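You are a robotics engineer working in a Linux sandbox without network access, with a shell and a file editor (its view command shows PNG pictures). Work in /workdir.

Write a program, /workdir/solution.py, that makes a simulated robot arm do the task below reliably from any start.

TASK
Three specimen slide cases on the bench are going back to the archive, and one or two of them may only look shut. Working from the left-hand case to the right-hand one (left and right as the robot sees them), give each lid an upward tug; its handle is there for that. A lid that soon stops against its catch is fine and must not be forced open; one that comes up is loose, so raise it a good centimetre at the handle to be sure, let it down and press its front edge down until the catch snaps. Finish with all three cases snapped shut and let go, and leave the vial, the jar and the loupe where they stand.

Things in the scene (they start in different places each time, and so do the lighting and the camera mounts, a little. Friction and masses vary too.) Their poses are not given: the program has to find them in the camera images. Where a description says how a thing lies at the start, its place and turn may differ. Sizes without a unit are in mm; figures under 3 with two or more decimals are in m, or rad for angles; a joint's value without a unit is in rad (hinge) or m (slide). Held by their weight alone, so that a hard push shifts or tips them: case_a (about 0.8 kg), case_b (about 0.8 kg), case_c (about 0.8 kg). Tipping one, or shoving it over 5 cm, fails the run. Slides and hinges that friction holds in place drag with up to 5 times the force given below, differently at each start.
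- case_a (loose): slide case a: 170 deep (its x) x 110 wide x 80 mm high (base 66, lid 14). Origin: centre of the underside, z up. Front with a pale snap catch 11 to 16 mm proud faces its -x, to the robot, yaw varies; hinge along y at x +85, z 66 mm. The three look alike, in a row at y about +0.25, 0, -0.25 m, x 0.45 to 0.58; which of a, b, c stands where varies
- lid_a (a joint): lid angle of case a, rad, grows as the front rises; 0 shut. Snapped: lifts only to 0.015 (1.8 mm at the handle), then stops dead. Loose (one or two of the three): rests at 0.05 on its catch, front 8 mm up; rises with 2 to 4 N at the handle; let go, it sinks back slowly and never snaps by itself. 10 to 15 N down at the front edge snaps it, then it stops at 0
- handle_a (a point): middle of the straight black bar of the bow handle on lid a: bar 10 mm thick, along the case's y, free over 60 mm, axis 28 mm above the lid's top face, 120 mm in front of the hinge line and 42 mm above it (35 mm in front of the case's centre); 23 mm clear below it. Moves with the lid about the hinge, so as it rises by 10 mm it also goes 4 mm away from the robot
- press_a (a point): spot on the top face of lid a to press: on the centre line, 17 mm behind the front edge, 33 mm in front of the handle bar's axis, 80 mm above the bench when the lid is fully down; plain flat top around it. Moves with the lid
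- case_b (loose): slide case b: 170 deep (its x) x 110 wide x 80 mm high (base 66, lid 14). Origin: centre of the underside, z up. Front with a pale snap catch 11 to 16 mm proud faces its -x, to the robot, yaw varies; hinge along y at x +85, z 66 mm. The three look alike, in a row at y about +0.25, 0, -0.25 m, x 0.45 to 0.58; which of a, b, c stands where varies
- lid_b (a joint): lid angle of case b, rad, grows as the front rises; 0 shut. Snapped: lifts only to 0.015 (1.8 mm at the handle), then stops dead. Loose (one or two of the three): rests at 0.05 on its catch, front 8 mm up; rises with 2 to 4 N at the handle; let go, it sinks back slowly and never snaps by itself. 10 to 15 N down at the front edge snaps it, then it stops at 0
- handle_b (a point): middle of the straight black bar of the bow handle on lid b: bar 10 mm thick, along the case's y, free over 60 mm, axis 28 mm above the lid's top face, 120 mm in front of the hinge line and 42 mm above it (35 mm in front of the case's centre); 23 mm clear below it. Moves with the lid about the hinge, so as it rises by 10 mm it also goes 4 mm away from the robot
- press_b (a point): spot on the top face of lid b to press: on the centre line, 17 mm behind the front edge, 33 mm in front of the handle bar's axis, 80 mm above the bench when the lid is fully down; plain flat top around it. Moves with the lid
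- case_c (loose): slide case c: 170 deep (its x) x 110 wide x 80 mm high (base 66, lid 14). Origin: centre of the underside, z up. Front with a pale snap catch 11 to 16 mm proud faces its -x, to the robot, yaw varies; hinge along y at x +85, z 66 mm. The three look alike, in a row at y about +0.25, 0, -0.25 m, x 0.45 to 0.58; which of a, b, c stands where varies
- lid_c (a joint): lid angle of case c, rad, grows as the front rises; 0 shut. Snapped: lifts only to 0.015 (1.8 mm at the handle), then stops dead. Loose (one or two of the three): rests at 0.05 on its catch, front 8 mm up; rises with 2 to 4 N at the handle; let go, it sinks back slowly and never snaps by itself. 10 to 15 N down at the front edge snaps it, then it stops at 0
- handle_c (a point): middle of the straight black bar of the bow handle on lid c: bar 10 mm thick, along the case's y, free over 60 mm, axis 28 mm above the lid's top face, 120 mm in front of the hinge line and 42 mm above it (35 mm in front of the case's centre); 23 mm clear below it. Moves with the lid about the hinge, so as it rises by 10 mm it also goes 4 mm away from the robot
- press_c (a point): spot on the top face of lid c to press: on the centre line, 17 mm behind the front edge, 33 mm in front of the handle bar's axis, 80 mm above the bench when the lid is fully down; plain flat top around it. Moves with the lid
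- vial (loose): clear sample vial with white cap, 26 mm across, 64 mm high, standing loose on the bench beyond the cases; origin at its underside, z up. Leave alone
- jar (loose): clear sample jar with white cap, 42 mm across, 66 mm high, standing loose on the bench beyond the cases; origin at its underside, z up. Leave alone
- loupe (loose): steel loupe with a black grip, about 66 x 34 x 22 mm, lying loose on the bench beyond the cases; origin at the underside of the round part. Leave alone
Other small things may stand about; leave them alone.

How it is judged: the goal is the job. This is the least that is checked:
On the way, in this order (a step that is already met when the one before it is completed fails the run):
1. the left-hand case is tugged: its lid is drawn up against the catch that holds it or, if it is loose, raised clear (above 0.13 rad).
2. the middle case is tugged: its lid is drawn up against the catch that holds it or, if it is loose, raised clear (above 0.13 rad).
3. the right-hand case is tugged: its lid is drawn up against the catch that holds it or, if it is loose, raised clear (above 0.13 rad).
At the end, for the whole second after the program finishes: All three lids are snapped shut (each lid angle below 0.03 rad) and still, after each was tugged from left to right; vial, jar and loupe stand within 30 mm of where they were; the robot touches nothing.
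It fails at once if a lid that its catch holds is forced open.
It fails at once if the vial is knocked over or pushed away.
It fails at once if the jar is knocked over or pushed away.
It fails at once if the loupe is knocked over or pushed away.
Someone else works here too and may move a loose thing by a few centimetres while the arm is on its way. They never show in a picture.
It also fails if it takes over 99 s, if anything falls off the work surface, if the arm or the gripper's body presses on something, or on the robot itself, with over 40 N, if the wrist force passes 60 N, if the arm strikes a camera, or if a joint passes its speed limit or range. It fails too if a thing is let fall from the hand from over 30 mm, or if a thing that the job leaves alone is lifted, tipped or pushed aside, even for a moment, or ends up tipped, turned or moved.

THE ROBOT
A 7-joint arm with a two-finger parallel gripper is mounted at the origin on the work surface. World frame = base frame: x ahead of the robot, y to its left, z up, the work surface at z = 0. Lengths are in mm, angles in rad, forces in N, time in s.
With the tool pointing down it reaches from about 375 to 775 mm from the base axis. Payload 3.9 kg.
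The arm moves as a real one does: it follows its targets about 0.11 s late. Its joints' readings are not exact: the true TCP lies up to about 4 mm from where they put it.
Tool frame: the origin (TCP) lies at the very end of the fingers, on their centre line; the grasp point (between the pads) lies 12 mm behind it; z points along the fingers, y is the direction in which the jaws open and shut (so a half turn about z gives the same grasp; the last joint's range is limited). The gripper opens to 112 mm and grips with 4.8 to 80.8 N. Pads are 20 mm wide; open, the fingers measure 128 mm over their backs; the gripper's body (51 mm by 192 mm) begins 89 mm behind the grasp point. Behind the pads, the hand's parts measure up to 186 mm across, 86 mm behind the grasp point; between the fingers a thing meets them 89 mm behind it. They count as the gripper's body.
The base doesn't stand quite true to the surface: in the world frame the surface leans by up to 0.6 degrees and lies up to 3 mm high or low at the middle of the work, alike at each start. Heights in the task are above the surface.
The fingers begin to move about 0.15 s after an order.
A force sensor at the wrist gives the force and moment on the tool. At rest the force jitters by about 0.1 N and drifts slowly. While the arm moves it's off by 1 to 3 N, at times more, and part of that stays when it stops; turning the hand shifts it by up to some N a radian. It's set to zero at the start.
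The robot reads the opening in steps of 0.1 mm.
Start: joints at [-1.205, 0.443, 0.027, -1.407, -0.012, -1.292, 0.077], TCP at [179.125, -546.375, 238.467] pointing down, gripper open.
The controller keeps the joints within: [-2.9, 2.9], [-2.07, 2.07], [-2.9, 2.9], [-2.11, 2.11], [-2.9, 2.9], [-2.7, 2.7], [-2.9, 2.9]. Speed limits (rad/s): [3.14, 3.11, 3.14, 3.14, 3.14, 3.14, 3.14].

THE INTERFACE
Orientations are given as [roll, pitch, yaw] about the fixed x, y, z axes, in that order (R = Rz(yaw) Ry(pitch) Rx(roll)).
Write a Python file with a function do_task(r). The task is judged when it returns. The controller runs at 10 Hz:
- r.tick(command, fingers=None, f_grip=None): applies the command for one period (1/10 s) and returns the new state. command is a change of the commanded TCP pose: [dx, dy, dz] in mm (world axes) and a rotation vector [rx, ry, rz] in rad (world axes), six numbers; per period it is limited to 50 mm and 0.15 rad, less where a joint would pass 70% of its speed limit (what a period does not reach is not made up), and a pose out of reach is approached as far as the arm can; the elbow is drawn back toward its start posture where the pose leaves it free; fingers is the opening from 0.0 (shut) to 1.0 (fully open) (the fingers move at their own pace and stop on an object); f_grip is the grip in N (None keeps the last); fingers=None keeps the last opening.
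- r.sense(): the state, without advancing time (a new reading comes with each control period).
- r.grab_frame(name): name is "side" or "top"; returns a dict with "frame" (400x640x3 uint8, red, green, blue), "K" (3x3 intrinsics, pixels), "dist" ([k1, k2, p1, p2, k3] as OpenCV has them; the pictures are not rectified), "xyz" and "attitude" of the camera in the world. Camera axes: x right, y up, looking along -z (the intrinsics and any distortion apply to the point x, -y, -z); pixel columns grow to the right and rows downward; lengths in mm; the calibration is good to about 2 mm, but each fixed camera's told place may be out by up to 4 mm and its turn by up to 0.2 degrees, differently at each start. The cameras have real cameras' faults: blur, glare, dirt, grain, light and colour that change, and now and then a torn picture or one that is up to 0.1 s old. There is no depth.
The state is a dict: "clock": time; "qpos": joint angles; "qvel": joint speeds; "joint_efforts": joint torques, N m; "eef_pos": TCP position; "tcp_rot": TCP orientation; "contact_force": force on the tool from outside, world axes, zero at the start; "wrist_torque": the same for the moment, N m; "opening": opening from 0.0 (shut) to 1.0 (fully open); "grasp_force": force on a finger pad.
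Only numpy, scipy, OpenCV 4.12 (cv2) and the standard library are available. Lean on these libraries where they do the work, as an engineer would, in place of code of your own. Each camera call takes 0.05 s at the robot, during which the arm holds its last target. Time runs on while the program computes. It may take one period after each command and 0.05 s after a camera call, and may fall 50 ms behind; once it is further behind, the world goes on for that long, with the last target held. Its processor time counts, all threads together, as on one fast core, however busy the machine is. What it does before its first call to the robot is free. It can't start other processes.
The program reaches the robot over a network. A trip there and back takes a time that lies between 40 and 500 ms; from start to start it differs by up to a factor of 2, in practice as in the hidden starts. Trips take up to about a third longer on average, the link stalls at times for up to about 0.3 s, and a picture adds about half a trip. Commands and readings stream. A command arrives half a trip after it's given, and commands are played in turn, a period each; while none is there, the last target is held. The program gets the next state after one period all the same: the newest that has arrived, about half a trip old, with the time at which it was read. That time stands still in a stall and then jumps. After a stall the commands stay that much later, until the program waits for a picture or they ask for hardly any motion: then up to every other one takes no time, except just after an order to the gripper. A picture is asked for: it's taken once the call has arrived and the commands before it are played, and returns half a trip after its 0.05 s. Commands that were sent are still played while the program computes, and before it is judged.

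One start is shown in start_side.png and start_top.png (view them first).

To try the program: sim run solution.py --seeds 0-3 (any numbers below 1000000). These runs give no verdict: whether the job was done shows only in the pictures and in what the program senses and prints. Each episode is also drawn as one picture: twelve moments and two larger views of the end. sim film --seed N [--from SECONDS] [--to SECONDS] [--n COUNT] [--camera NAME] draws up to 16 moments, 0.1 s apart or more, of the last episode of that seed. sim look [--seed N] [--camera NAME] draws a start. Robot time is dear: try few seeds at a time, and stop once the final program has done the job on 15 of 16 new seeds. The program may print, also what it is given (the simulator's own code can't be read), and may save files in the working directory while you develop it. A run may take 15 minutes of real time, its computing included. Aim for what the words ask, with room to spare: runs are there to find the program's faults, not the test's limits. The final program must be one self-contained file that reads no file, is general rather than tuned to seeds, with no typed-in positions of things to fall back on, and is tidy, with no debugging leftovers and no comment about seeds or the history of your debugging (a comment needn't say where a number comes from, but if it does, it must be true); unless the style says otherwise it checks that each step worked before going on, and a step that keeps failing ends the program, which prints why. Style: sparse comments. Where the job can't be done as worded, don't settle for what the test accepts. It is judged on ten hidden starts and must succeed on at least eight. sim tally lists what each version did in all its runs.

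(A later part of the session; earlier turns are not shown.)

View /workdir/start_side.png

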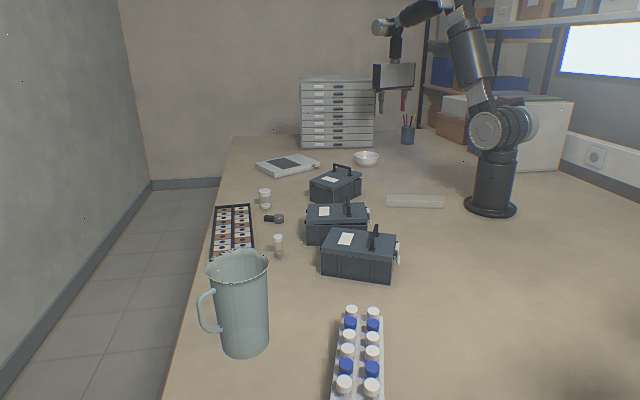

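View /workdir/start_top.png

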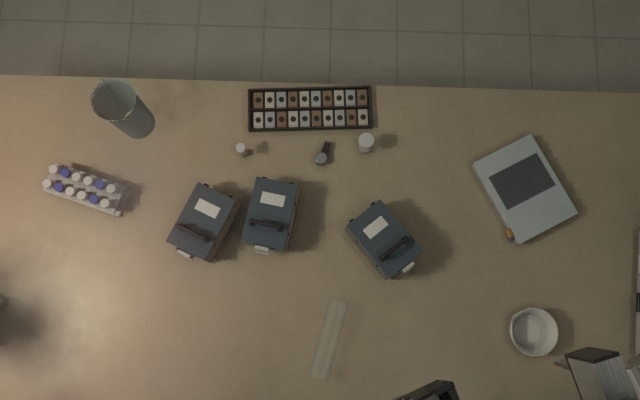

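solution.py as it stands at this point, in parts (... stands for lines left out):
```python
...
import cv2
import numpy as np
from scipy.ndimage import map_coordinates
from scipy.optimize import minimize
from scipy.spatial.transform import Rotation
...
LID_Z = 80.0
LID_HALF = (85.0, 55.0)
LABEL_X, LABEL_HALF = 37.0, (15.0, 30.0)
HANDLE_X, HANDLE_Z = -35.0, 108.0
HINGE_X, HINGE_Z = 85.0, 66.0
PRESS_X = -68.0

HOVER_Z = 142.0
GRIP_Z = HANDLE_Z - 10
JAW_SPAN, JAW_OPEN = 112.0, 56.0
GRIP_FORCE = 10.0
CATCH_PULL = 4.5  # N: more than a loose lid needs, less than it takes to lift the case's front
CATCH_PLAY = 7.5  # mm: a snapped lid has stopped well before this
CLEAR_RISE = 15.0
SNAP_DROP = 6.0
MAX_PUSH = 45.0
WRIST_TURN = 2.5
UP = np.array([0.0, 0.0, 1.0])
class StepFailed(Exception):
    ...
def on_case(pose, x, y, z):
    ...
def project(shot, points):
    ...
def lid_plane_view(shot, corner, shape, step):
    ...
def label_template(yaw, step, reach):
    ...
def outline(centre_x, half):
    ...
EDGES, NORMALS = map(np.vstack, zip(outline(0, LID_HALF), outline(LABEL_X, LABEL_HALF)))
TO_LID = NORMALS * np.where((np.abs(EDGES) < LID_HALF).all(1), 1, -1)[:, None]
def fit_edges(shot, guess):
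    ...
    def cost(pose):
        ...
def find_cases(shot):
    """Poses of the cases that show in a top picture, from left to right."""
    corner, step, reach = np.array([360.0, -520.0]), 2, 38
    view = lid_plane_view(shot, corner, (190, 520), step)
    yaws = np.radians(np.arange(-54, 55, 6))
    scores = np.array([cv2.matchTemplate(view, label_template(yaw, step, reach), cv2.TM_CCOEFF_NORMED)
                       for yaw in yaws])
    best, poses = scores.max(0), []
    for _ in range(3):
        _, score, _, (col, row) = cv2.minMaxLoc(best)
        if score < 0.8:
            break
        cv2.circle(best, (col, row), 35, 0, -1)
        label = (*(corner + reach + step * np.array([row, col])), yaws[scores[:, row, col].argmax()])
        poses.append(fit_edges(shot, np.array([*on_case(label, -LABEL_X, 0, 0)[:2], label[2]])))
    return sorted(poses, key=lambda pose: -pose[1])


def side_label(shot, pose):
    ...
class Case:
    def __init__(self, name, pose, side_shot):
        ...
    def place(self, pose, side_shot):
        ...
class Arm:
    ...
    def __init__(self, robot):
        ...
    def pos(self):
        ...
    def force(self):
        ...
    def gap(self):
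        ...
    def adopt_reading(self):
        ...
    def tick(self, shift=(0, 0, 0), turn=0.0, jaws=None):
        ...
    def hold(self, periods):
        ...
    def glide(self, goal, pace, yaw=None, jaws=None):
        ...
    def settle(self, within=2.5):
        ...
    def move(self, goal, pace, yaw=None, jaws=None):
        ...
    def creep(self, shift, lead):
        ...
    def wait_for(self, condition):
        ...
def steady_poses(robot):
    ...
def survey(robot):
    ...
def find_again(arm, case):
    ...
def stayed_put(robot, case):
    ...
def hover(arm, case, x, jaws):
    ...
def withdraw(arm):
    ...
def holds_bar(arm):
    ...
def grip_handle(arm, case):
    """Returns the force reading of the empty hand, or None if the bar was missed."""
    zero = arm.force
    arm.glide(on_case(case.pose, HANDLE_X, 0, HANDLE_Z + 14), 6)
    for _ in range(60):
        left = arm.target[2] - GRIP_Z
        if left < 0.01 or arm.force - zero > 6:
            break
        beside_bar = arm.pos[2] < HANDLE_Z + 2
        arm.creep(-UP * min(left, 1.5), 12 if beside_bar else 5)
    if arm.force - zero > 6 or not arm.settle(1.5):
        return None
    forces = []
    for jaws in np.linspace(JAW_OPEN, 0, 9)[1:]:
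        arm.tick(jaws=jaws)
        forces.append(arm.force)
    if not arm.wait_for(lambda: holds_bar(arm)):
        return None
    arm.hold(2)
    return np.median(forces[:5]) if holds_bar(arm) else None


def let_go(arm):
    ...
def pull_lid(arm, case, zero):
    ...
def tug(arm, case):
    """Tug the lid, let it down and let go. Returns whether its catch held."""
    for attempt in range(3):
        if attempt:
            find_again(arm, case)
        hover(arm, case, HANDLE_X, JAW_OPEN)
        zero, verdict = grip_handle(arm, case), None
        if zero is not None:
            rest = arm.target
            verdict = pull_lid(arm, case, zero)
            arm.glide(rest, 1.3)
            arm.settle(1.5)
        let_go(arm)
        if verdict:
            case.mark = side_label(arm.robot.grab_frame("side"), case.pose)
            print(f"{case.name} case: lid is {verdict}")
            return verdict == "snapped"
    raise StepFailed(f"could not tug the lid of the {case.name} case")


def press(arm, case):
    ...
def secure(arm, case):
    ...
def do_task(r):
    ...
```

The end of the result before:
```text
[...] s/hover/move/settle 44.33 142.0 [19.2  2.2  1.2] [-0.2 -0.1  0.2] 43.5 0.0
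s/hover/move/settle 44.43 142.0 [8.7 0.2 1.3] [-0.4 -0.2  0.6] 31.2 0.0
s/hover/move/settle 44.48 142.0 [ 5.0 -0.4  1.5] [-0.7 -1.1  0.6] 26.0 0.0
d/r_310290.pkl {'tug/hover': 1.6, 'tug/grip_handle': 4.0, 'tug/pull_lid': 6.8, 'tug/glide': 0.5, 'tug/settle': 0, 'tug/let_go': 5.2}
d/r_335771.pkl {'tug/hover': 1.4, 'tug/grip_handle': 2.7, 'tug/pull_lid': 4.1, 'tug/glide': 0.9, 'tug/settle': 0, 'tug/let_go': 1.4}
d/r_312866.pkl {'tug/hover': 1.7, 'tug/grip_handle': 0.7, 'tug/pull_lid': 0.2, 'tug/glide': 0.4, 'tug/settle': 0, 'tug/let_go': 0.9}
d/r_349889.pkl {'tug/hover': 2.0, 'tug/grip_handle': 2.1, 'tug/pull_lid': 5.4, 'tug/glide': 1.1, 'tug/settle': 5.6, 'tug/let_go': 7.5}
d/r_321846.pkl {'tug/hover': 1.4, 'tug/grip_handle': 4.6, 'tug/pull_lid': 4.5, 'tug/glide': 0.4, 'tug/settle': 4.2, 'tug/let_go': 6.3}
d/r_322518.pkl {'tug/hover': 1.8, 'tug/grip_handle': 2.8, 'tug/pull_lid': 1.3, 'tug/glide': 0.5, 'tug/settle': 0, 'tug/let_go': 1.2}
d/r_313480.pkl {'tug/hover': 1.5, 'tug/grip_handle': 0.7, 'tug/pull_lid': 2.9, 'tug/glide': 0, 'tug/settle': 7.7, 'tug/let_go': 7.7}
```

```bash
cd /workdir; python3 - <<'E'
s=open('solution.py').read()
def R(a,b):
    global s
    assert s.count(a)==1,a
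    s=s.replace(a,b)
R("""    for jaws in np.linspace(JAW_OPEN, 0, 9)[1:]:
        arm.tick(jaws=jaws)
""","""    for period in range(1, 12):  # easing upward keeps the arm from settling onto the lid
        arm.tick(UP * 0.12, jaws=max(0, JAW_OPEN - 7 * period))
""")
R("""    if not arm.wait_for(lambda: holds_bar(arm)):
        return None
    arm.hold(2)
    return np.median(forces[:5]) if holds_bar(arm) else None
""","""    return np.median(forces[:7]) if arm.wait_for(lambda: holds_bar(arm)) else None
""")
R("GRIP_Z = HANDLE_Z - 10","GRIP_Z = HANDLE_Z - 11")
R("rest = arm.target\n","rest = arm.target + UP * 0.5\n")
open('solution.py','w').write(s)
E
sim run solution.py --seeds 100-105
cat > ends.py <<'E'
import cv2,glob,sys,numpy as np
T=[]
for s in range(int(sys.argv[1]),int(sys.argv[2])+1):
    im=cv2.imread(sorted(glob.glob(f'pics/film_*_{s}.png'))[-1])
    t=cv2.resize(im[820:1070,810:1090],None,fx=2.2,fy=2.2,interpolation=cv2.INTER_CUBIC)
    t=cv2.convertScaleAbs(t,alpha=1.4);cv2.putText(t,str(s),(5,25),0,.9,(0,0,255),2)
    T.append(np.vstack([t,cv2.resize(im[740:1040,0:600],(616,308))]))
while len(T)%3:T.append(T[0]*0)
cv2.imwrite('m.png',np.vstack([np.hstack(T[i:i+3]) for i in range(0,len(T),3)]))
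E
python3 ends.py 100 105
```

View /workdir/m.png

```text
seed 100: ran (66.45 s)
  peaks (forces smoothed over 0.04 s; joint_speed as a share of its limit): {'wrist_N': 29.41, 'joint_speed': 0.43}
  printed:
    left case: lid is loose
    left case: pressed shut
    middle case: lid is loose
    middle case: pressed shut
    right case: lid is snapped
    all three cases are snapped shut
seed 101: ran (64.43 s)
  peaks (forces smoothed over 0.04 s; joint_speed as a share of its limit): {'wrist_N': 28.62, 'joint_speed': 0.33}
  printed:
    left case: lid is snapped
    middle case: lid is loose
    middle case: pressed shut
    right case: lid is loose
    right case: pressed shut
    all three cases are snapped shut
seed 102: ran (65.71 s)
  peaks (forces smoothed over 0.04 s; joint_speed as a share of its limit): {'wrist_N': 28.52, 'joint_speed': 0.4}; upsets: ['case_a was moved 26 mm at 3.9 s']
  printed:
    left case: lid is snapped
    middle case: may have moved, looking again
    middle case: lid is loose
    middle case: pressed shut
    right case: lid is loose
    right case: pressed shut
    all three cases are snapped shut
seed 103: ran (65.06 s)
  peaks (forces smoothed over 0.04 s; joint_speed as a share of its limit): {'wrist_N': 29.58, 'joint_speed': 0.28}; upsets: ['case_a was moved 18 mm at 3.1 s']
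  printed:
    left case: lid is snapped
    middle case: lid is snapped
    right case: may have moved, looking again
    right case: lid is loose
    right case: pressed shut
    all three cases are snapped shut
seed 104: ran (50.68 s)
  peaks (forces smoothed over 0.04 s; joint_speed as a share of its limit): {'wrist_N': 25.8, 'joint_speed': 0.37}
  printed:
    left case: lid is snapped
    middle case: lid is loose
    middle case: pressed shut
    right case: lid is snapped
    all three cases are snapped shut
seed 105: ran (76.09 s)
  peaks (forces smoothed over 0.04 s; joint_speed as a share of its limit): {'wrist_N': 29.21, 'joint_speed': 0.35}; upsets: ['case_a was moved 29 mm at 4.5 s']
  printed:
    left case: may have moved, looking again
    left case: lid is loose
    left case: pressed shut
    middle case: lid is snapped
    right case: lid is loose
    right case: pressed shut
    all three cases are snapped shut
seed 100 drawn, picture: /workdir/pics/film_21_100.png
seed 101 drawn, picture: /workdir/pics/film_21_101.png
seed 102 drawn, picture: /workdir/pics/film_21_102.png
seed 103 drawn, picture: /workdir/pics/film_21_103.png
seed 104 drawn, picture: /workdir/pics/film_21_104.png
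seed 105 drawn, picture: /workdir/pics/film_21_105.png
6 run
```

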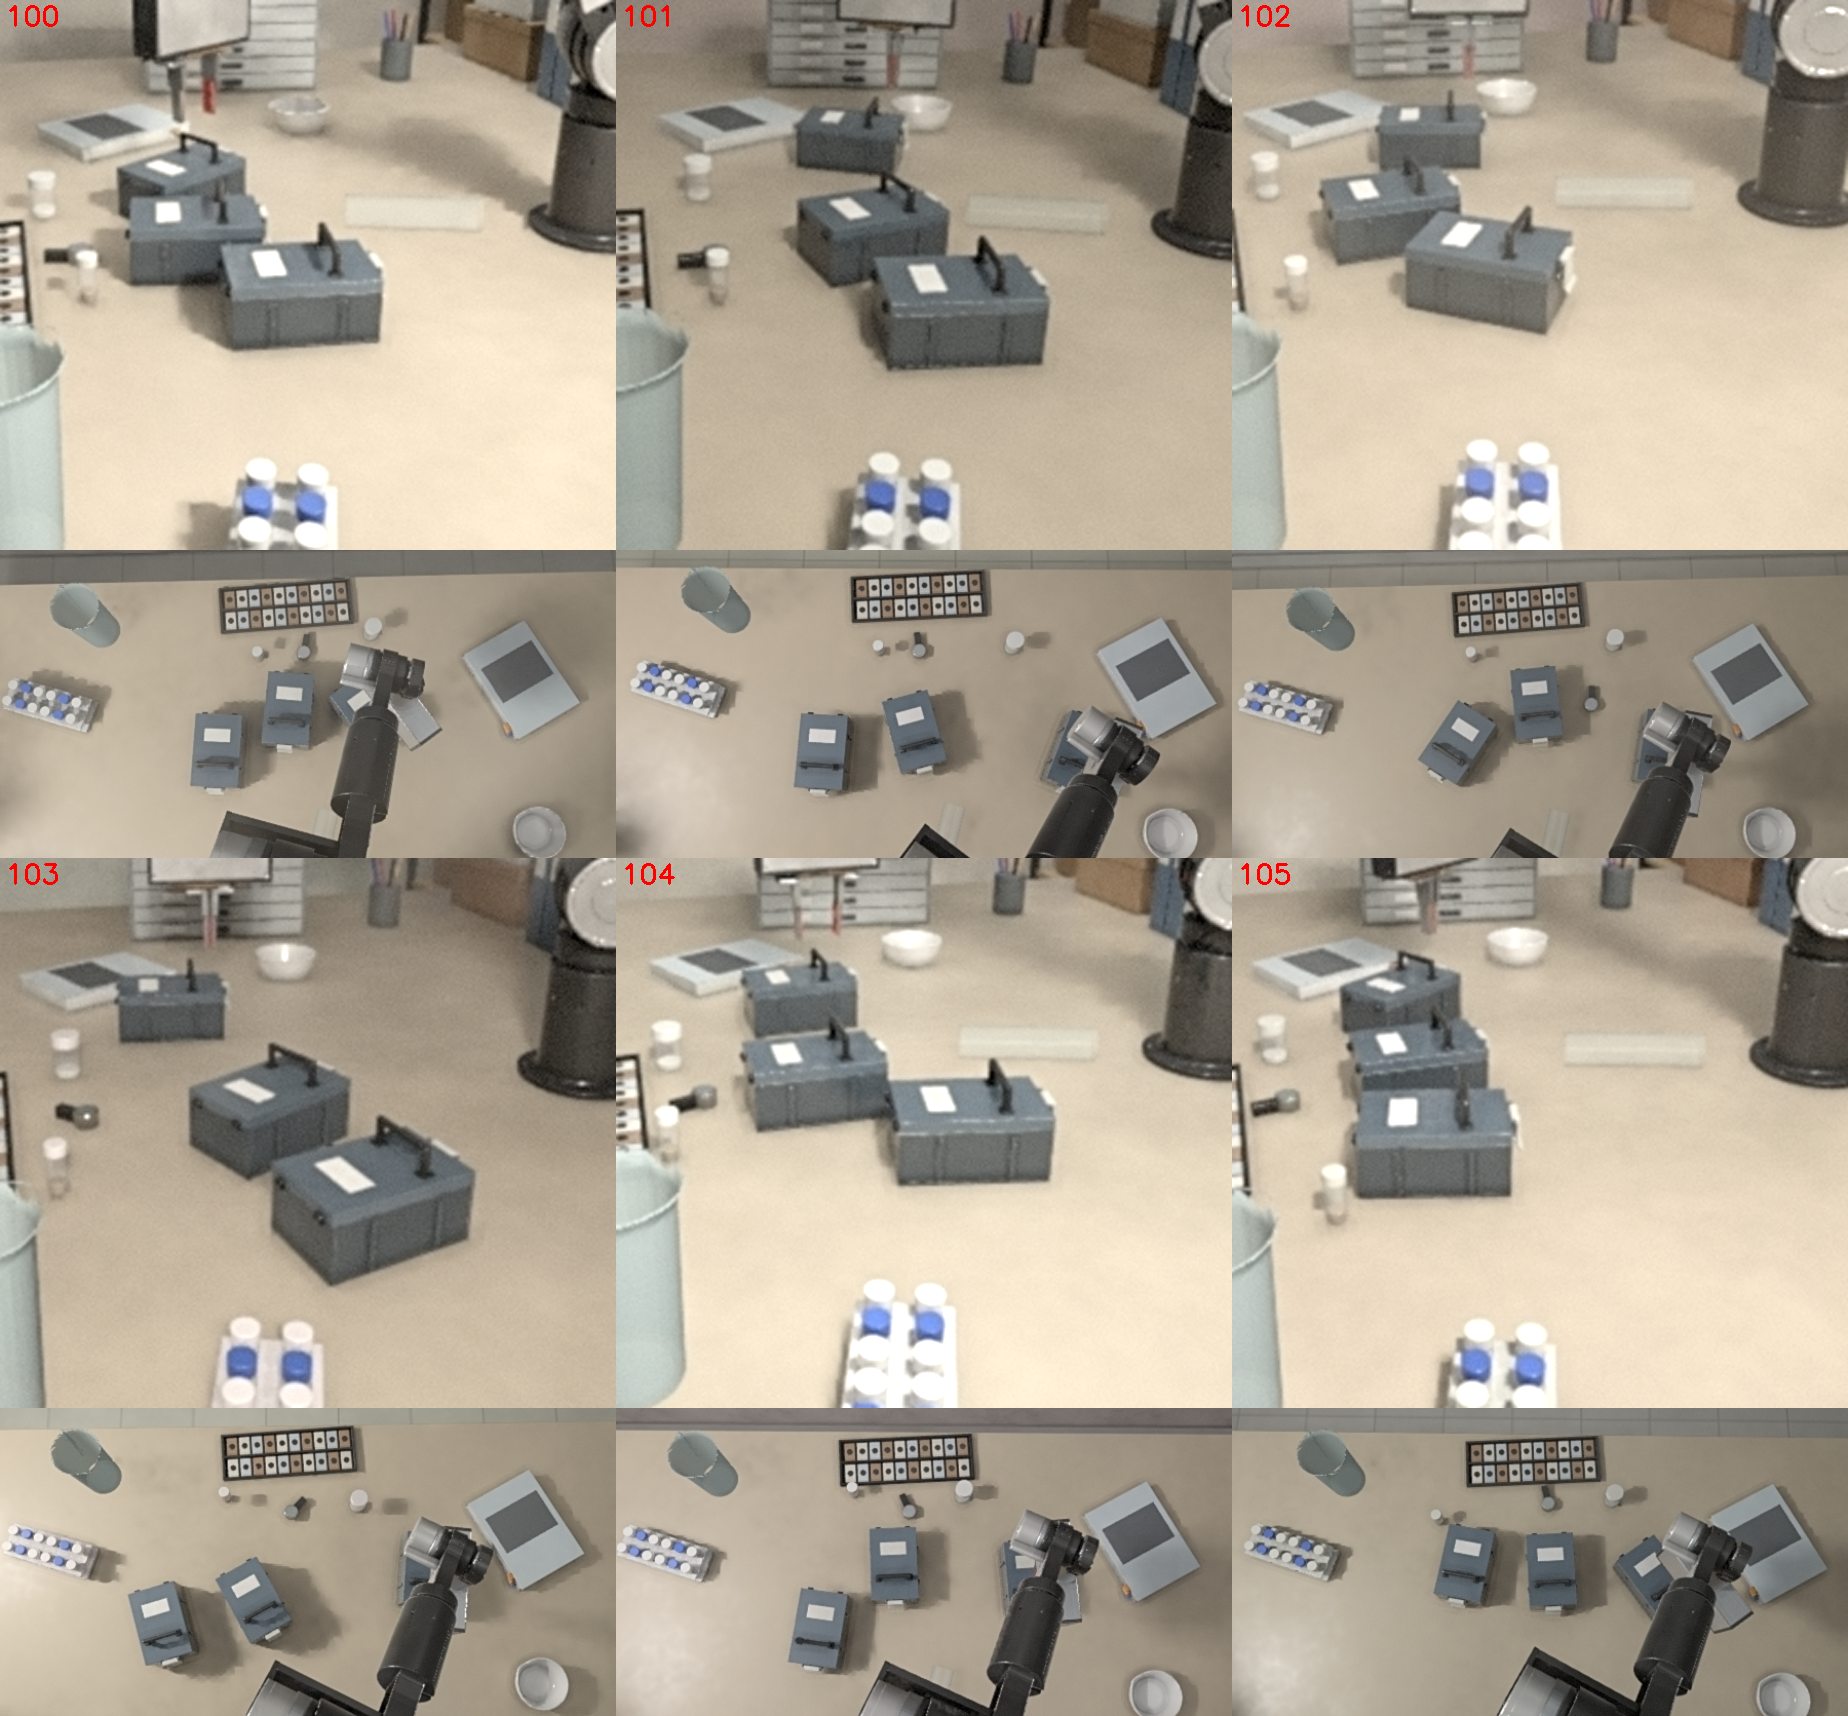

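```bash
cd /workdir; sim look --seed 102 --camera top; sim run solution.py --seeds 106-115 | grep -v drawn; python3 ends.py 112 115; mv m.png m2.png; python3 ends.py 106 111
```

View /workdir/pics/look_102.png

View /workdir/m.png

View /workdir/m2.png

```text
picture: /workdir/pics/look_7.png
seed 106: ran (50.08 s)
  peaks (forces smoothed over 0.04 s; joint_speed as a share of its limit): {'wrist_N': 29.08, 'joint_speed': 0.36}
  printed:
    left case: lid is snapped
    middle case: lid is snapped
    right case: lid is loose
    right case: pressed shut
    all three cases are snapped shut
seed 107: ran (63.45 s)
  peaks (forces smoothed over 0.04 s; joint_speed as a share of its limit): {'wrist_N': 26.94, 'joint_speed': 0.26}
  printed:
    left case: lid is snapped
    middle case: lid is loose
    middle case: pressed shut
    right case: lid is loose
    right case: pressed shut
    all three cases are snapped shut
seed 108: ran (73.86 s)
  peaks (forces smoothed over 0.04 s; joint_speed as a share of its limit): {'wrist_N': 29.86, 'joint_speed': 0.36}; upsets: ['case_a was moved 27 mm at 2.7 s']
  printed:
    left case: lid is snapped
    middle case: lid is loose
    middle case: pressed shut
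    right case: may have moved, looking again
    right case: lid is loose
    right case: pressed shut
    all three cases are snapped shut
seed 109: ran (65.73 s)
  peaks (forces smoothed over 0.04 s; joint_speed as a share of its limit): {'wrist_N': 28.46, 'joint_speed': 0.27}
  printed:
    left case: lid is loose
    left case: pressed shut
    middle case: lid is snapped
    right case: lid is loose
    right case: pressed shut
    all three cases are snapped shut
seed 110: ran (68.75 s)
  peaks (forces smoothed over 0.04 s; joint_speed as a share of its limit): {'wrist_N': 28.94, 'joint_speed': 0.31}
  printed:
    left case: lid is loose
    left case: pressed shut
    middle case: lid is snapped
    right case: lid is loose
    right case: pressed shut
    all three cases are snapped shut
seed 111: ran (57.72 s)
  peaks (forces smoothed over 0.04 s; joint_speed as a share of its limit): {'wrist_N': 28.07, 'joint_speed': 0.35}
  printed:
    left case: lid is loose
    left case: pressed shut
    middle case: lid is snapped
    right case: lid is loose
    right case: pressed shut
    all three cases are snapped shut
seed 112: ran (67.51 s)
  peaks (forces smoothed over 0.04 s; joint_speed as a share of its limit): {'wrist_N': 26.6, 'joint_speed': 0.41}
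  printed:
    left case: lid is loose
    left case: pressed shut
    middle case: lid is snapped
    right case: lid is loose
    right case: pressed shut
    all three cases are snapped shut
seed 113: ran (53.24 s)
  peaks (forces smoothed over 0.04 s; joint_speed as a share of its limit): {'wrist_N': 28.83, 'joint_speed': 0.28}
  printed:
    left case: lid is snapped
    middle case: lid is loose
    middle case: pressed shut
    right case: lid is snapped
    all three cases are snapped shut
seed 114: ran (59.74 s)
  peaks (forces smoothed over 0.04 s; joint_speed as a share of its limit): {'wrist_N': 27.62, 'joint_speed': 0.26}
  printed:
    left case: lid is loose
    left case: pressed shut
    middle case: lid is loose
    middle case: pressed shut
    right case: lid is snapped
    all three cases are snapped shut
seed 115: ran (66.16 s)
  peaks (forces smoothed over 0.04 s; joint_speed as a share of its limit): {'wrist_N': 28.23, 'joint_speed': 0.41}
  printed:
    left case: lid is snapped
    middle case: lid is loose
    middle case: pressed shut
    right case: lid is loose
    right case: pressed shut
    all three cases are snapped shut
10 run
```

```text
The path /workdir/pics/look_102.png does not exist. Please provide a valid path.
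```

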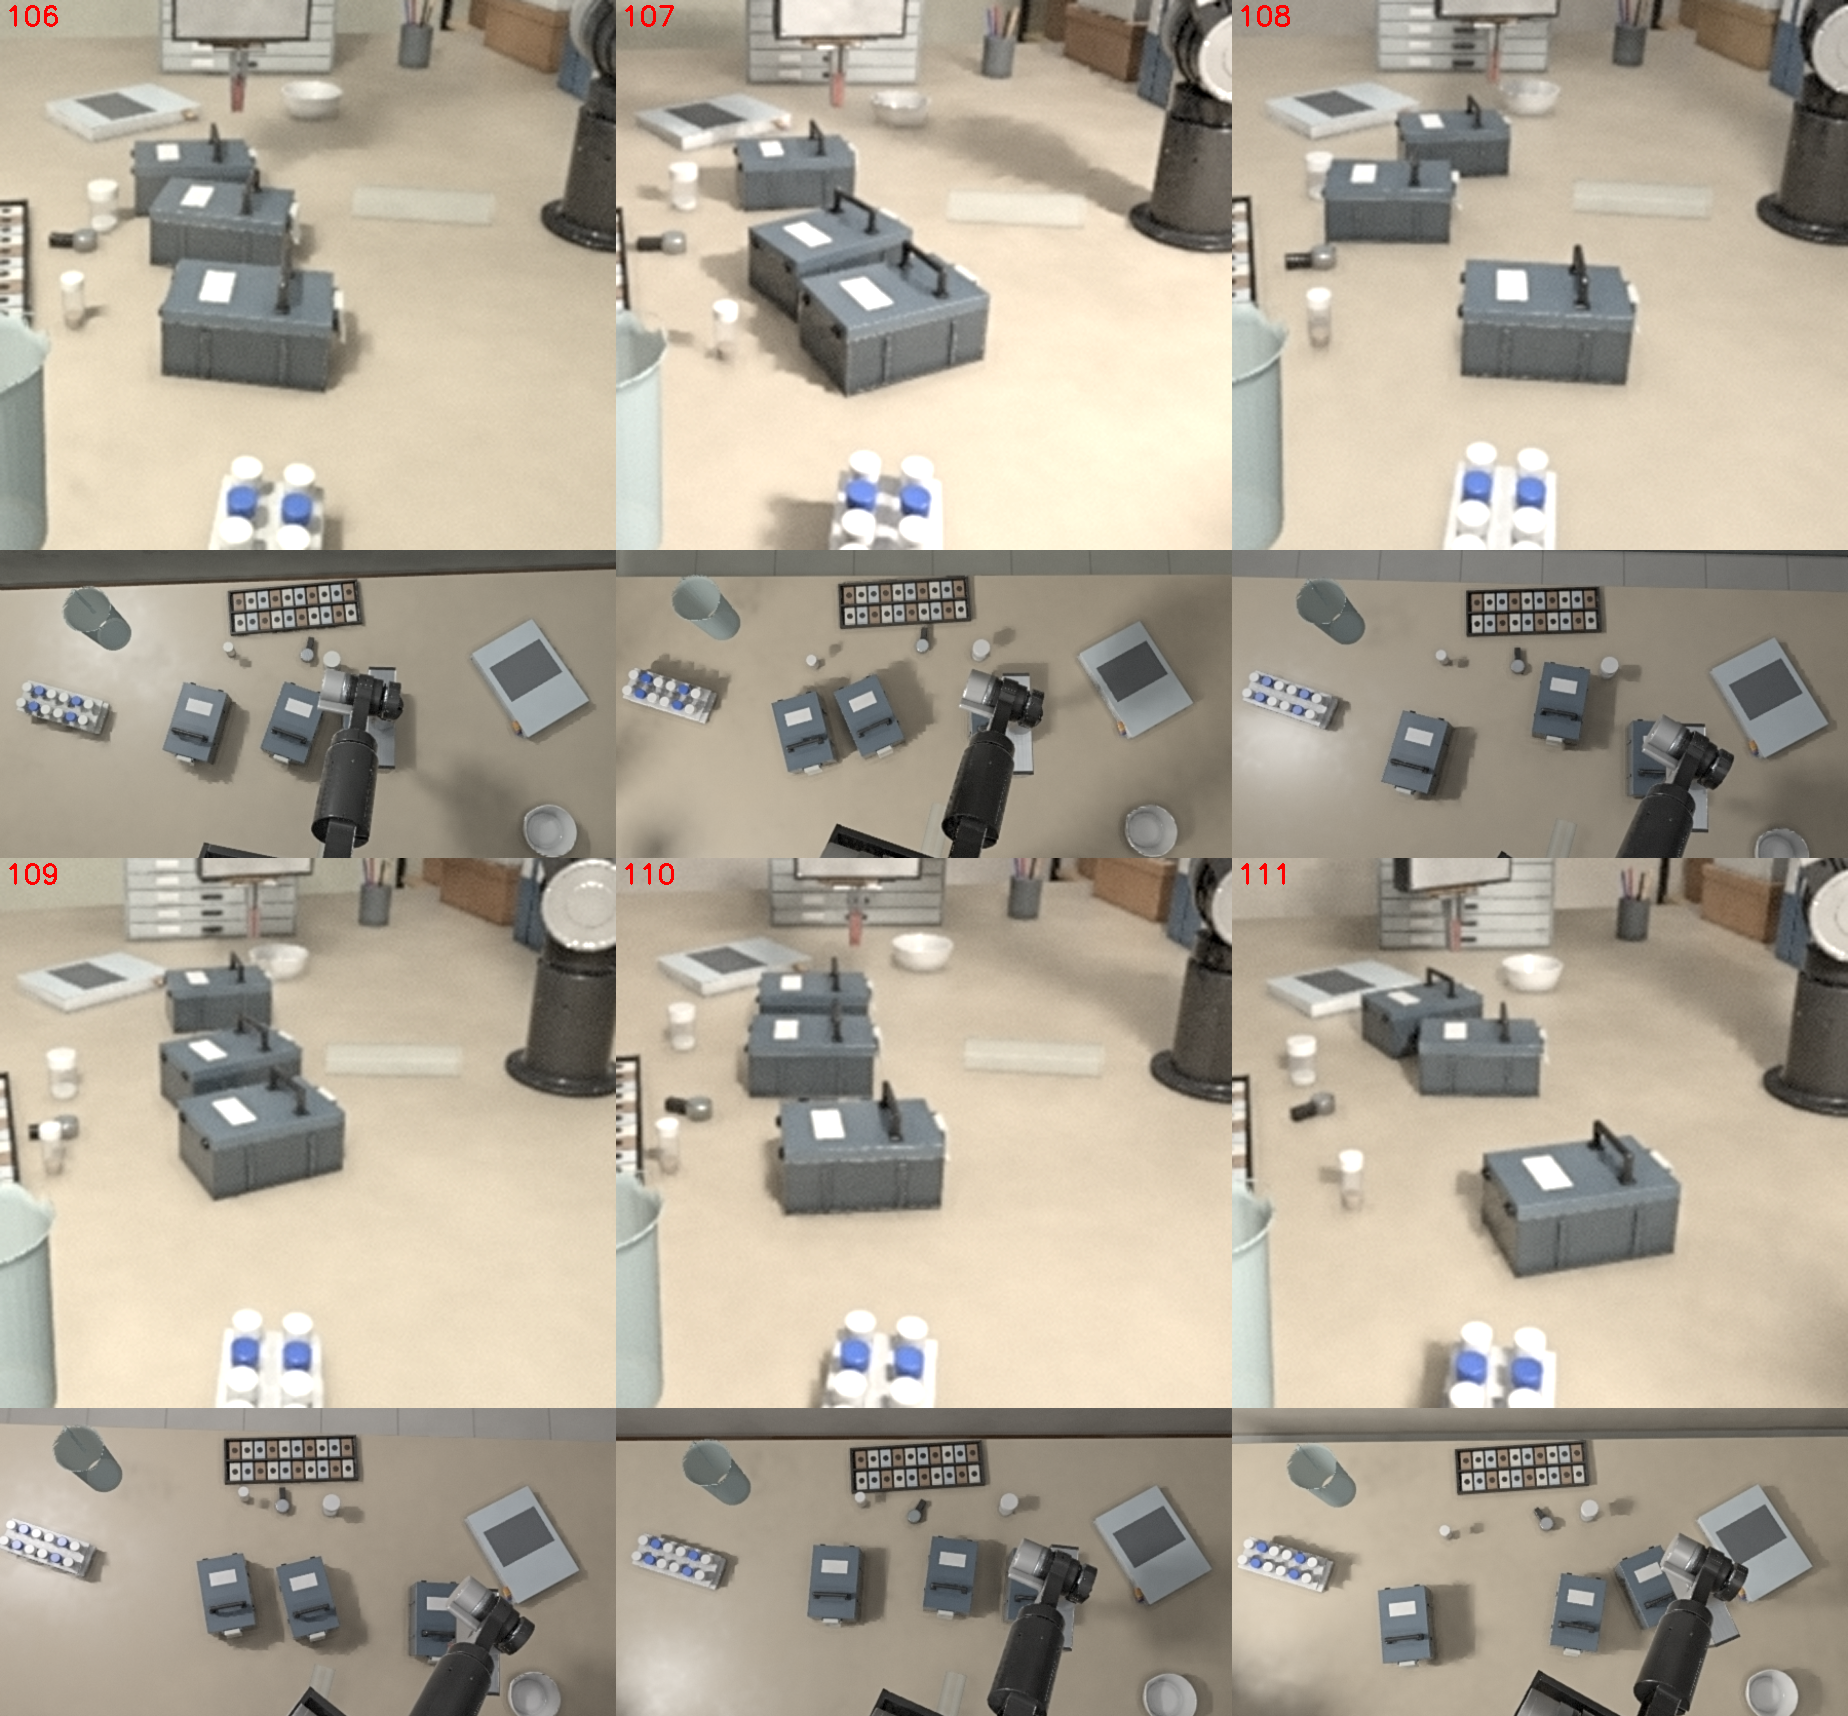

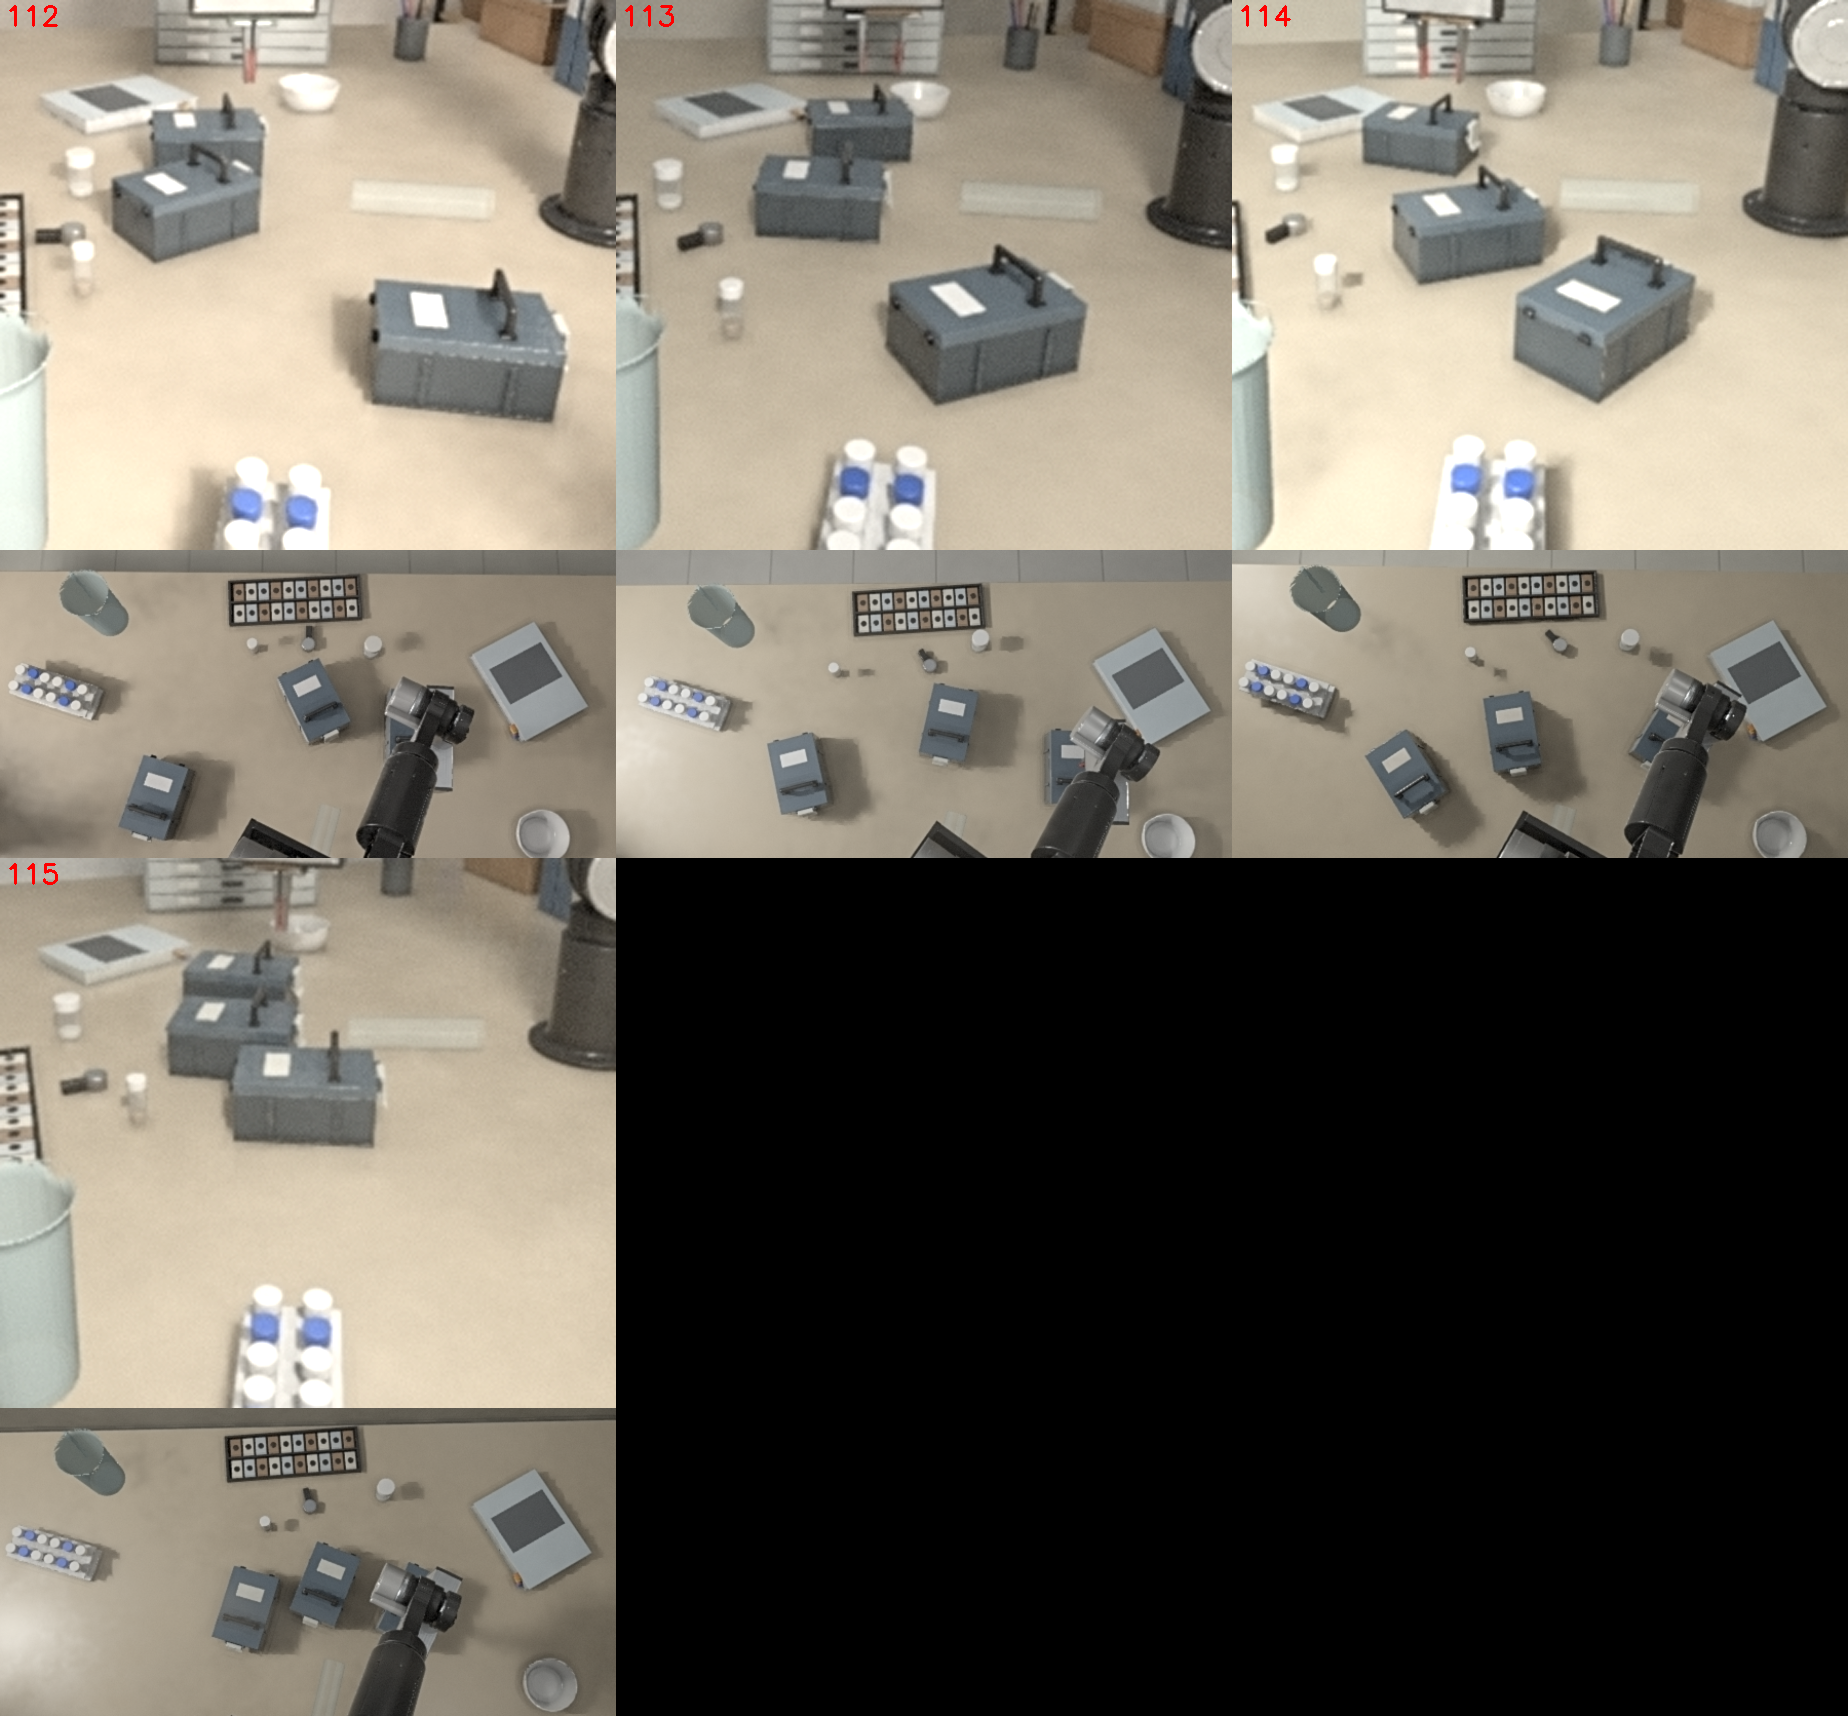

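```bash
cd /workdir; cp solution.py prev.py; sed -i 's/np.array(\[360.0, -520.0\])/np.array([280.0, -560.0])/; s/(190, 520)/(245, 560)/' solution.py; python3 - <<'E'
import pickle,glob,numpy as np,solution as a,prev as b
n=0;w=0
for p in glob.glob('d/r_*'):
    for name,t,f in pickle.load(open(p,'rb'))[1]:
        if name=='top':
            A,B=a.find_cases(f),b.find_cases(f);n+=1
            if len(A)!=len(B):print(p,t,A,B)
            else:w=max(w,np.abs(np.array(A)-B).max())
print(n,w)
E
sed -n '1,32p;95,400p' solution.py
```

View /workdir/pics/look_7.png

```text
25 0
"""Tug three slide-case lids from left to right and snap the loose ones shut."""
import cv2
import numpy as np
from scipy.ndimage import map_coordinates
from scipy.optimize import minimize
from scipy.spatial.transform import Rotation

# Case geometry in its own frame, mm. A case pose is (x, y, yaw).
LID_Z = 80.0
LID_HALF = (85.0, 55.0)
LABEL_X, LABEL_HALF = 37.0, (15.0, 30.0)
HANDLE_X, HANDLE_Z = -35.0, 108.0
HINGE_X, HINGE_Z = 85.0, 66.0
PRESS_X = -68.0

HOVER_Z = 142.0
GRIP_Z = HANDLE_Z - 11
JAW_SPAN, JAW_OPEN = 112.0, 56.0
GRIP_FORCE = 10.0
CATCH_PULL = 4.5  # N: more than a loose lid needs, less than it takes to lift the case's front
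CATCH_PLAY = 7.5  # mm: a snapped lid has stopped well before this
CLEAR_RISE = 15.0
SNAP_DROP = 6.0
MAX_PUSH = 45.0
WRIST_TURN = 2.5
UP = np.array([0.0, 0.0, 1.0])


class StepFailed(Exception):
    pass


    """Poses of the cases that show in a top picture, from left to right."""
    corner, step, reach = np.array([280.0, -560.0]), 2, 38
    view = lid_plane_view(shot, corner, (245, 560), step)
    yaws = np.radians(np.arange(-54, 55, 6))
    scores = np.array([cv2.matchTemplate(view, label_template(yaw, step, reach), cv2.TM_CCOEFF_NORMED)
                       for yaw in yaws])
    best, poses = scores.max(0), []
    for _ in range(3):
        _, score, _, (col, row) = cv2.minMaxLoc(best)
        if score < 0.8:
            break
        cv2.circle(best, (col, row), 35, 0, -1)
        label = (*(corner + reach + step * np.array([row, col])), yaws[scores[:, row, col].argmax()])
        poses.append(fit_edges(shot, np.array([*on_case(label, -LABEL_X, 0, 0)[:2], label[2]])))
    return sorted(poses, key=lambda pose: -pose[1])


def side_label(shot, pose):
    """Where a side picture puts the label of the case near this pose, or None."""
    step, reach, search = 1, 36, 50
    corner = on_case(pose, LABEL_X, 0, 0)[:2] - reach - search
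    view = lid_plane_view(shot, corner, (2 * (reach + search) + 1,) * 2, step)
    scores = cv2.matchTemplate(view, label_template(pose[2], step, reach), cv2.TM_CCOEFF_NORMED)
    _, score, _, (col, row) = cv2.minMaxLoc(scores)
    return corner + reach + (row, col) if score > 0.6 else None


class Case:
    def __init__(self, name, pose, side_shot):
        self.name = name
        self.place(pose, side_shot)

    def place(self, pose, side_shot):
        """Take a top-camera pose, averaged with the side camera across its line of sight."""
        self.pose = pose.copy()
        self.mark = side_label(side_shot, pose)
        if self.mark is not None:
            sight = self.mark - side_shot["xyz"][:2]
            across = np.array([-sight[1], sight[0]]) / np.linalg.norm(sight)
            gap = (self.mark - on_case(pose, LABEL_X, 0, 0)[:2]) @ across
            if abs(gap) < 18:
                self.pose[:2] += across * gap / 2


class Arm:
    """Keeps track of the commanded pose; the tool always points down."""

    def __init__(self, robot):
        self.robot = robot
        self.state = robot.sense()
        self.adopt_reading()

    @property
    def pos(self):
        return np.array(self.state["eef_pos"])

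    @property
    def force(self):
        return self.state["contact_force"][2]

    @property
    def gap(self):
        return self.state["opening"] * JAW_SPAN

    def adopt_reading(self):
        self.target, self.yaw = self.pos, self.state["tcp_rot"][2]

    def tick(self, shift=(0, 0, 0), turn=0.0, jaws=None):
        self.target, self.yaw = self.target + shift, self.yaw + turn
        fingers = None if jaws is None else jaws / JAW_SPAN
        grip = None if jaws is None else GRIP_FORCE
        self.state = self.robot.tick([*shift, 0, 0, turn], fingers=fingers, f_grip=grip)

    def hold(self, periods):
        """Stand still; returns the median upward force meanwhile."""
        forces = []
        for _ in range(periods):
            self.tick()
            forces.append(self.force)
        return np.median(forces)

    def glide(self, goal, pace, yaw=None, jaws=None):
        """Send a smooth straight move at about `pace` mm per period."""
        shift, turn = goal - self.target, 0.0 if yaw is None else yaw - self.yaw
        periods = 3 + int(max(np.linalg.norm(shift) / pace, abs(turn) / 0.08))
        for share in np.diff(-np.cos(np.linspace(0, np.pi, periods + 1)) / 2):
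            self.tick(shift * share, turn * share, jaws)
            jaws = None

    def settle(self, within=2.5):
        for _ in range(20):
            self.tick()
            if np.linalg.norm(self.pos - self.target) < within:
                return True
        return False

    def move(self, goal, pace, yaw=None, jaws=None):
        for _ in range(3):
            self.glide(goal, pace, yaw, jaws)
            if self.settle():
                return
            self.adopt_reading()
        raise StepFailed(f"the arm cannot reach {np.round(goal)}")

    def creep(self, shift, lead):
        """Step on unless the target is `lead` mm ahead in height: this bounds force despite lag."""
        room = lead - (self.target[2] - self.pos[2]) * np.sign(shift[2])
        self.tick(shift * np.clip(room / abs(shift[2]), 0, 1))

    def wait_for(self, condition):
        for _ in range(25):
            if condition():
                return True
            self.tick()
        return False


def steady_poses(robot):
    """Case poses on which two top pictures agree, and a side picture taken between them."""
    first = find_cases(robot.grab_frame("top"))
    side_shot = robot.grab_frame("side")
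    second = find_cases(robot.grab_frame("top"))
    poses = [(a + b) / 2 for a in first for b in second if (np.abs(a - b) < (3, 3, 0.05)).all()]
    return poses, side_shot


def survey(robot):
    for _ in range(5):
        poses, side_shot = steady_poses(robot)
        if len(poses) == 3:
            return [Case(name, pose, side_shot) for name, pose in zip(("left", "middle", "right"), poses)]
    raise StepFailed("the top camera does not show three cases")


def find_again(arm, case):
    print(f"{case.name} case: may have moved, looking again")
    arm.move(np.array([450, -np.copysign(240, case.pose[1]), HOVER_Z + 30]), 28)
    for _ in range(4):
        poses, side_shot = steady_poses(arm.robot)
        distances = [np.linalg.norm(pose[:2] - case.pose[:2]) for pose in poses]
        if poses and min(distances) < 90:
            case.place(poses[np.argmin(distances)], side_shot)
            return
    raise StepFailed(f"lost sight of the {case.name} case")


def stayed_put(robot, case):
    for _ in range(2):
        mark = side_label(robot.grab_frame("side"), case.pose)
        if mark is not None and (np.abs(mark - case.mark) < (5, 9)).all():
            return True
    return False


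def hover(arm, case, x, jaws):
    """Bring the hand over a spot on the case's centre line, following the case if it was moved."""
    for attempt in range(4):
        if attempt:
            find_again(arm, case)
        goal = on_case(case.pose, x, 0, HOVER_Z)
        bearing = np.arctan2(goal[1], goal[0])
        yaws = [yaw for yaw in case.pose[2] + np.array([-0.5, 0.5]) * np.pi
                if abs(bearing - yaw) < WRIST_TURN]
        arm.move(goal, 24, min(yaws, key=lambda yaw: abs(yaw - arm.yaw)), jaws)
        if case.mark is None or stayed_put(arm.robot, case):
            return
    raise StepFailed(f"the {case.name} case keeps moving")


def withdraw(arm):
    arm.move(np.array([*arm.target[:2], HOVER_Z]), 10)


def holds_bar(arm):
    return 7 < arm.gap < 13 and arm.state["grasp_force"] > GRIP_FORCE / 2


def grip_handle(arm, case):
    """Returns the force reading of the empty hand, or None if the bar was missed."""
    zero = arm.force
    arm.glide(on_case(case.pose, HANDLE_X, 0, HANDLE_Z + 14), 6)
    for _ in range(60):
        left = arm.target[2] - GRIP_Z
        if left < 0.01 or arm.force - zero > 6:
            break
        beside_bar = arm.pos[2] < HANDLE_Z + 2
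        arm.creep(-UP * min(left, 1.5), 12 if beside_bar else 5)
    if arm.force - zero > 6 or not arm.settle(1.5):
        return None
    forces = []
    for period in range(1, 12):  # easing upward keeps the arm from settling onto the lid
        arm.tick(UP * 0.12, jaws=max(0, JAW_OPEN - 7 * period))
        forces.append(arm.force)
    return np.median(forces[:7]) if arm.wait_for(lambda: holds_bar(arm)) else None


def let_go(arm):
    arm.tick(jaws=JAW_OPEN)
    if not arm.wait_for(lambda: arm.gap > JAW_OPEN / 2):
        raise StepFailed("the gripper does not open")
    withdraw(arm)


def pull_lid(arm, case, zero):
    """Draw the handle up its arc. Returns "snapped", "loose" or, if unsure, None."""
    start = arm.pos[2]
    backward = np.array([np.cos(case.pose[2]), np.sin(case.pose[2]), 0])
    for _ in range(100):
        rise = arm.pos[2] - start
        if not holds_bar(arm):
            return None
        if rise >= CLEAR_RISE:
            return "loose" if zero - arm.force > 0.7 else None
        near_catch = rise < CATCH_PLAY
        if zero - arm.force > (CATCH_PULL if near_catch else 2 * CATCH_PULL):
            arm.hold(3)
            if zero - arm.hold(3) > CATCH_PULL:
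                return "snapped" if near_catch else None
        slope = (HANDLE_Z - HINGE_Z + 3 + rise) / (HINGE_X - HANDLE_X - rise / 2)
        pace, lead = (0.22, 2.0) if rise < CATCH_PLAY / 2 else (0.7, 5.0)
        arm.creep(pace * (UP + slope * backward), lead)
    return None


def tug(arm, case):
    """Tug the lid, let it down and let go. Returns whether its catch held."""
    for attempt in range(3):
        if attempt:
            find_again(arm, case)
        hover(arm, case, HANDLE_X, JAW_OPEN)
        zero, verdict = grip_handle(arm, case), None
        if zero is not None:
            rest = arm.target + UP * 0.5
            verdict = pull_lid(arm, case, zero)
            arm.glide(rest, 1.3)
            arm.settle(1.5)
        let_go(arm)
        if verdict:
            case.mark = side_label(arm.robot.grab_frame("side"), case.pose)
            print(f"{case.name} case: lid is {verdict}")
            return verdict == "snapped"
    raise StepFailed(f"could not tug the lid of the {case.name} case")


def press(arm, case):
    """Press the front edge down. Returns whether it dropped past the catch onto its stop."""
    hover(arm, case, PRESS_X, 0)
    if not arm.wait_for(lambda: arm.gap < 3):
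        raise StepFailed("the gripper does not shut")
    arm.move(on_case(case.pose, PRESS_X, 0, LID_Z + 17), 7)
    zero = arm.hold(2)
    touch, snapped, lead = None, False, 3.0
    for _ in range(120):
        push = arm.force - zero
        if touch is None and push > 3:
            touch = arm.pos[2]
        dropped = touch is not None and touch - arm.pos[2] > SNAP_DROP
        snapped = dropped and push > 10
        if snapped or push > MAX_PUSH or arm.pos[2] < LID_Z - 12:
            break
        lead = lead + 0.15 if push > 6 else 3.0
        arm.creep(-UP * 0.6, lead)
    if snapped:
        arm.hold(3)
    withdraw(arm)
    return snapped


def secure(arm, case):
    for _ in range(3):
        if tug(arm, case):
            return
        if press(arm, case):
            print(f"{case.name} case: pressed shut")
            return
    raise StepFailed(f"the lid of the {case.name} case does not snap shut")


def do_task(r):
    cv2.setNumThreads(1)
    arm = Arm(r)
    try:
        cases = survey(r)
        arm.glide(np.array([450.0, -200.0, 210.0]), 28)  # swing wide of the robot's own base
        for case in cases:
            secure(arm, case)
        print("all three cases are snapped shut")
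    except StepFailed as reason:
        print(f"stopped: {reason}")
```

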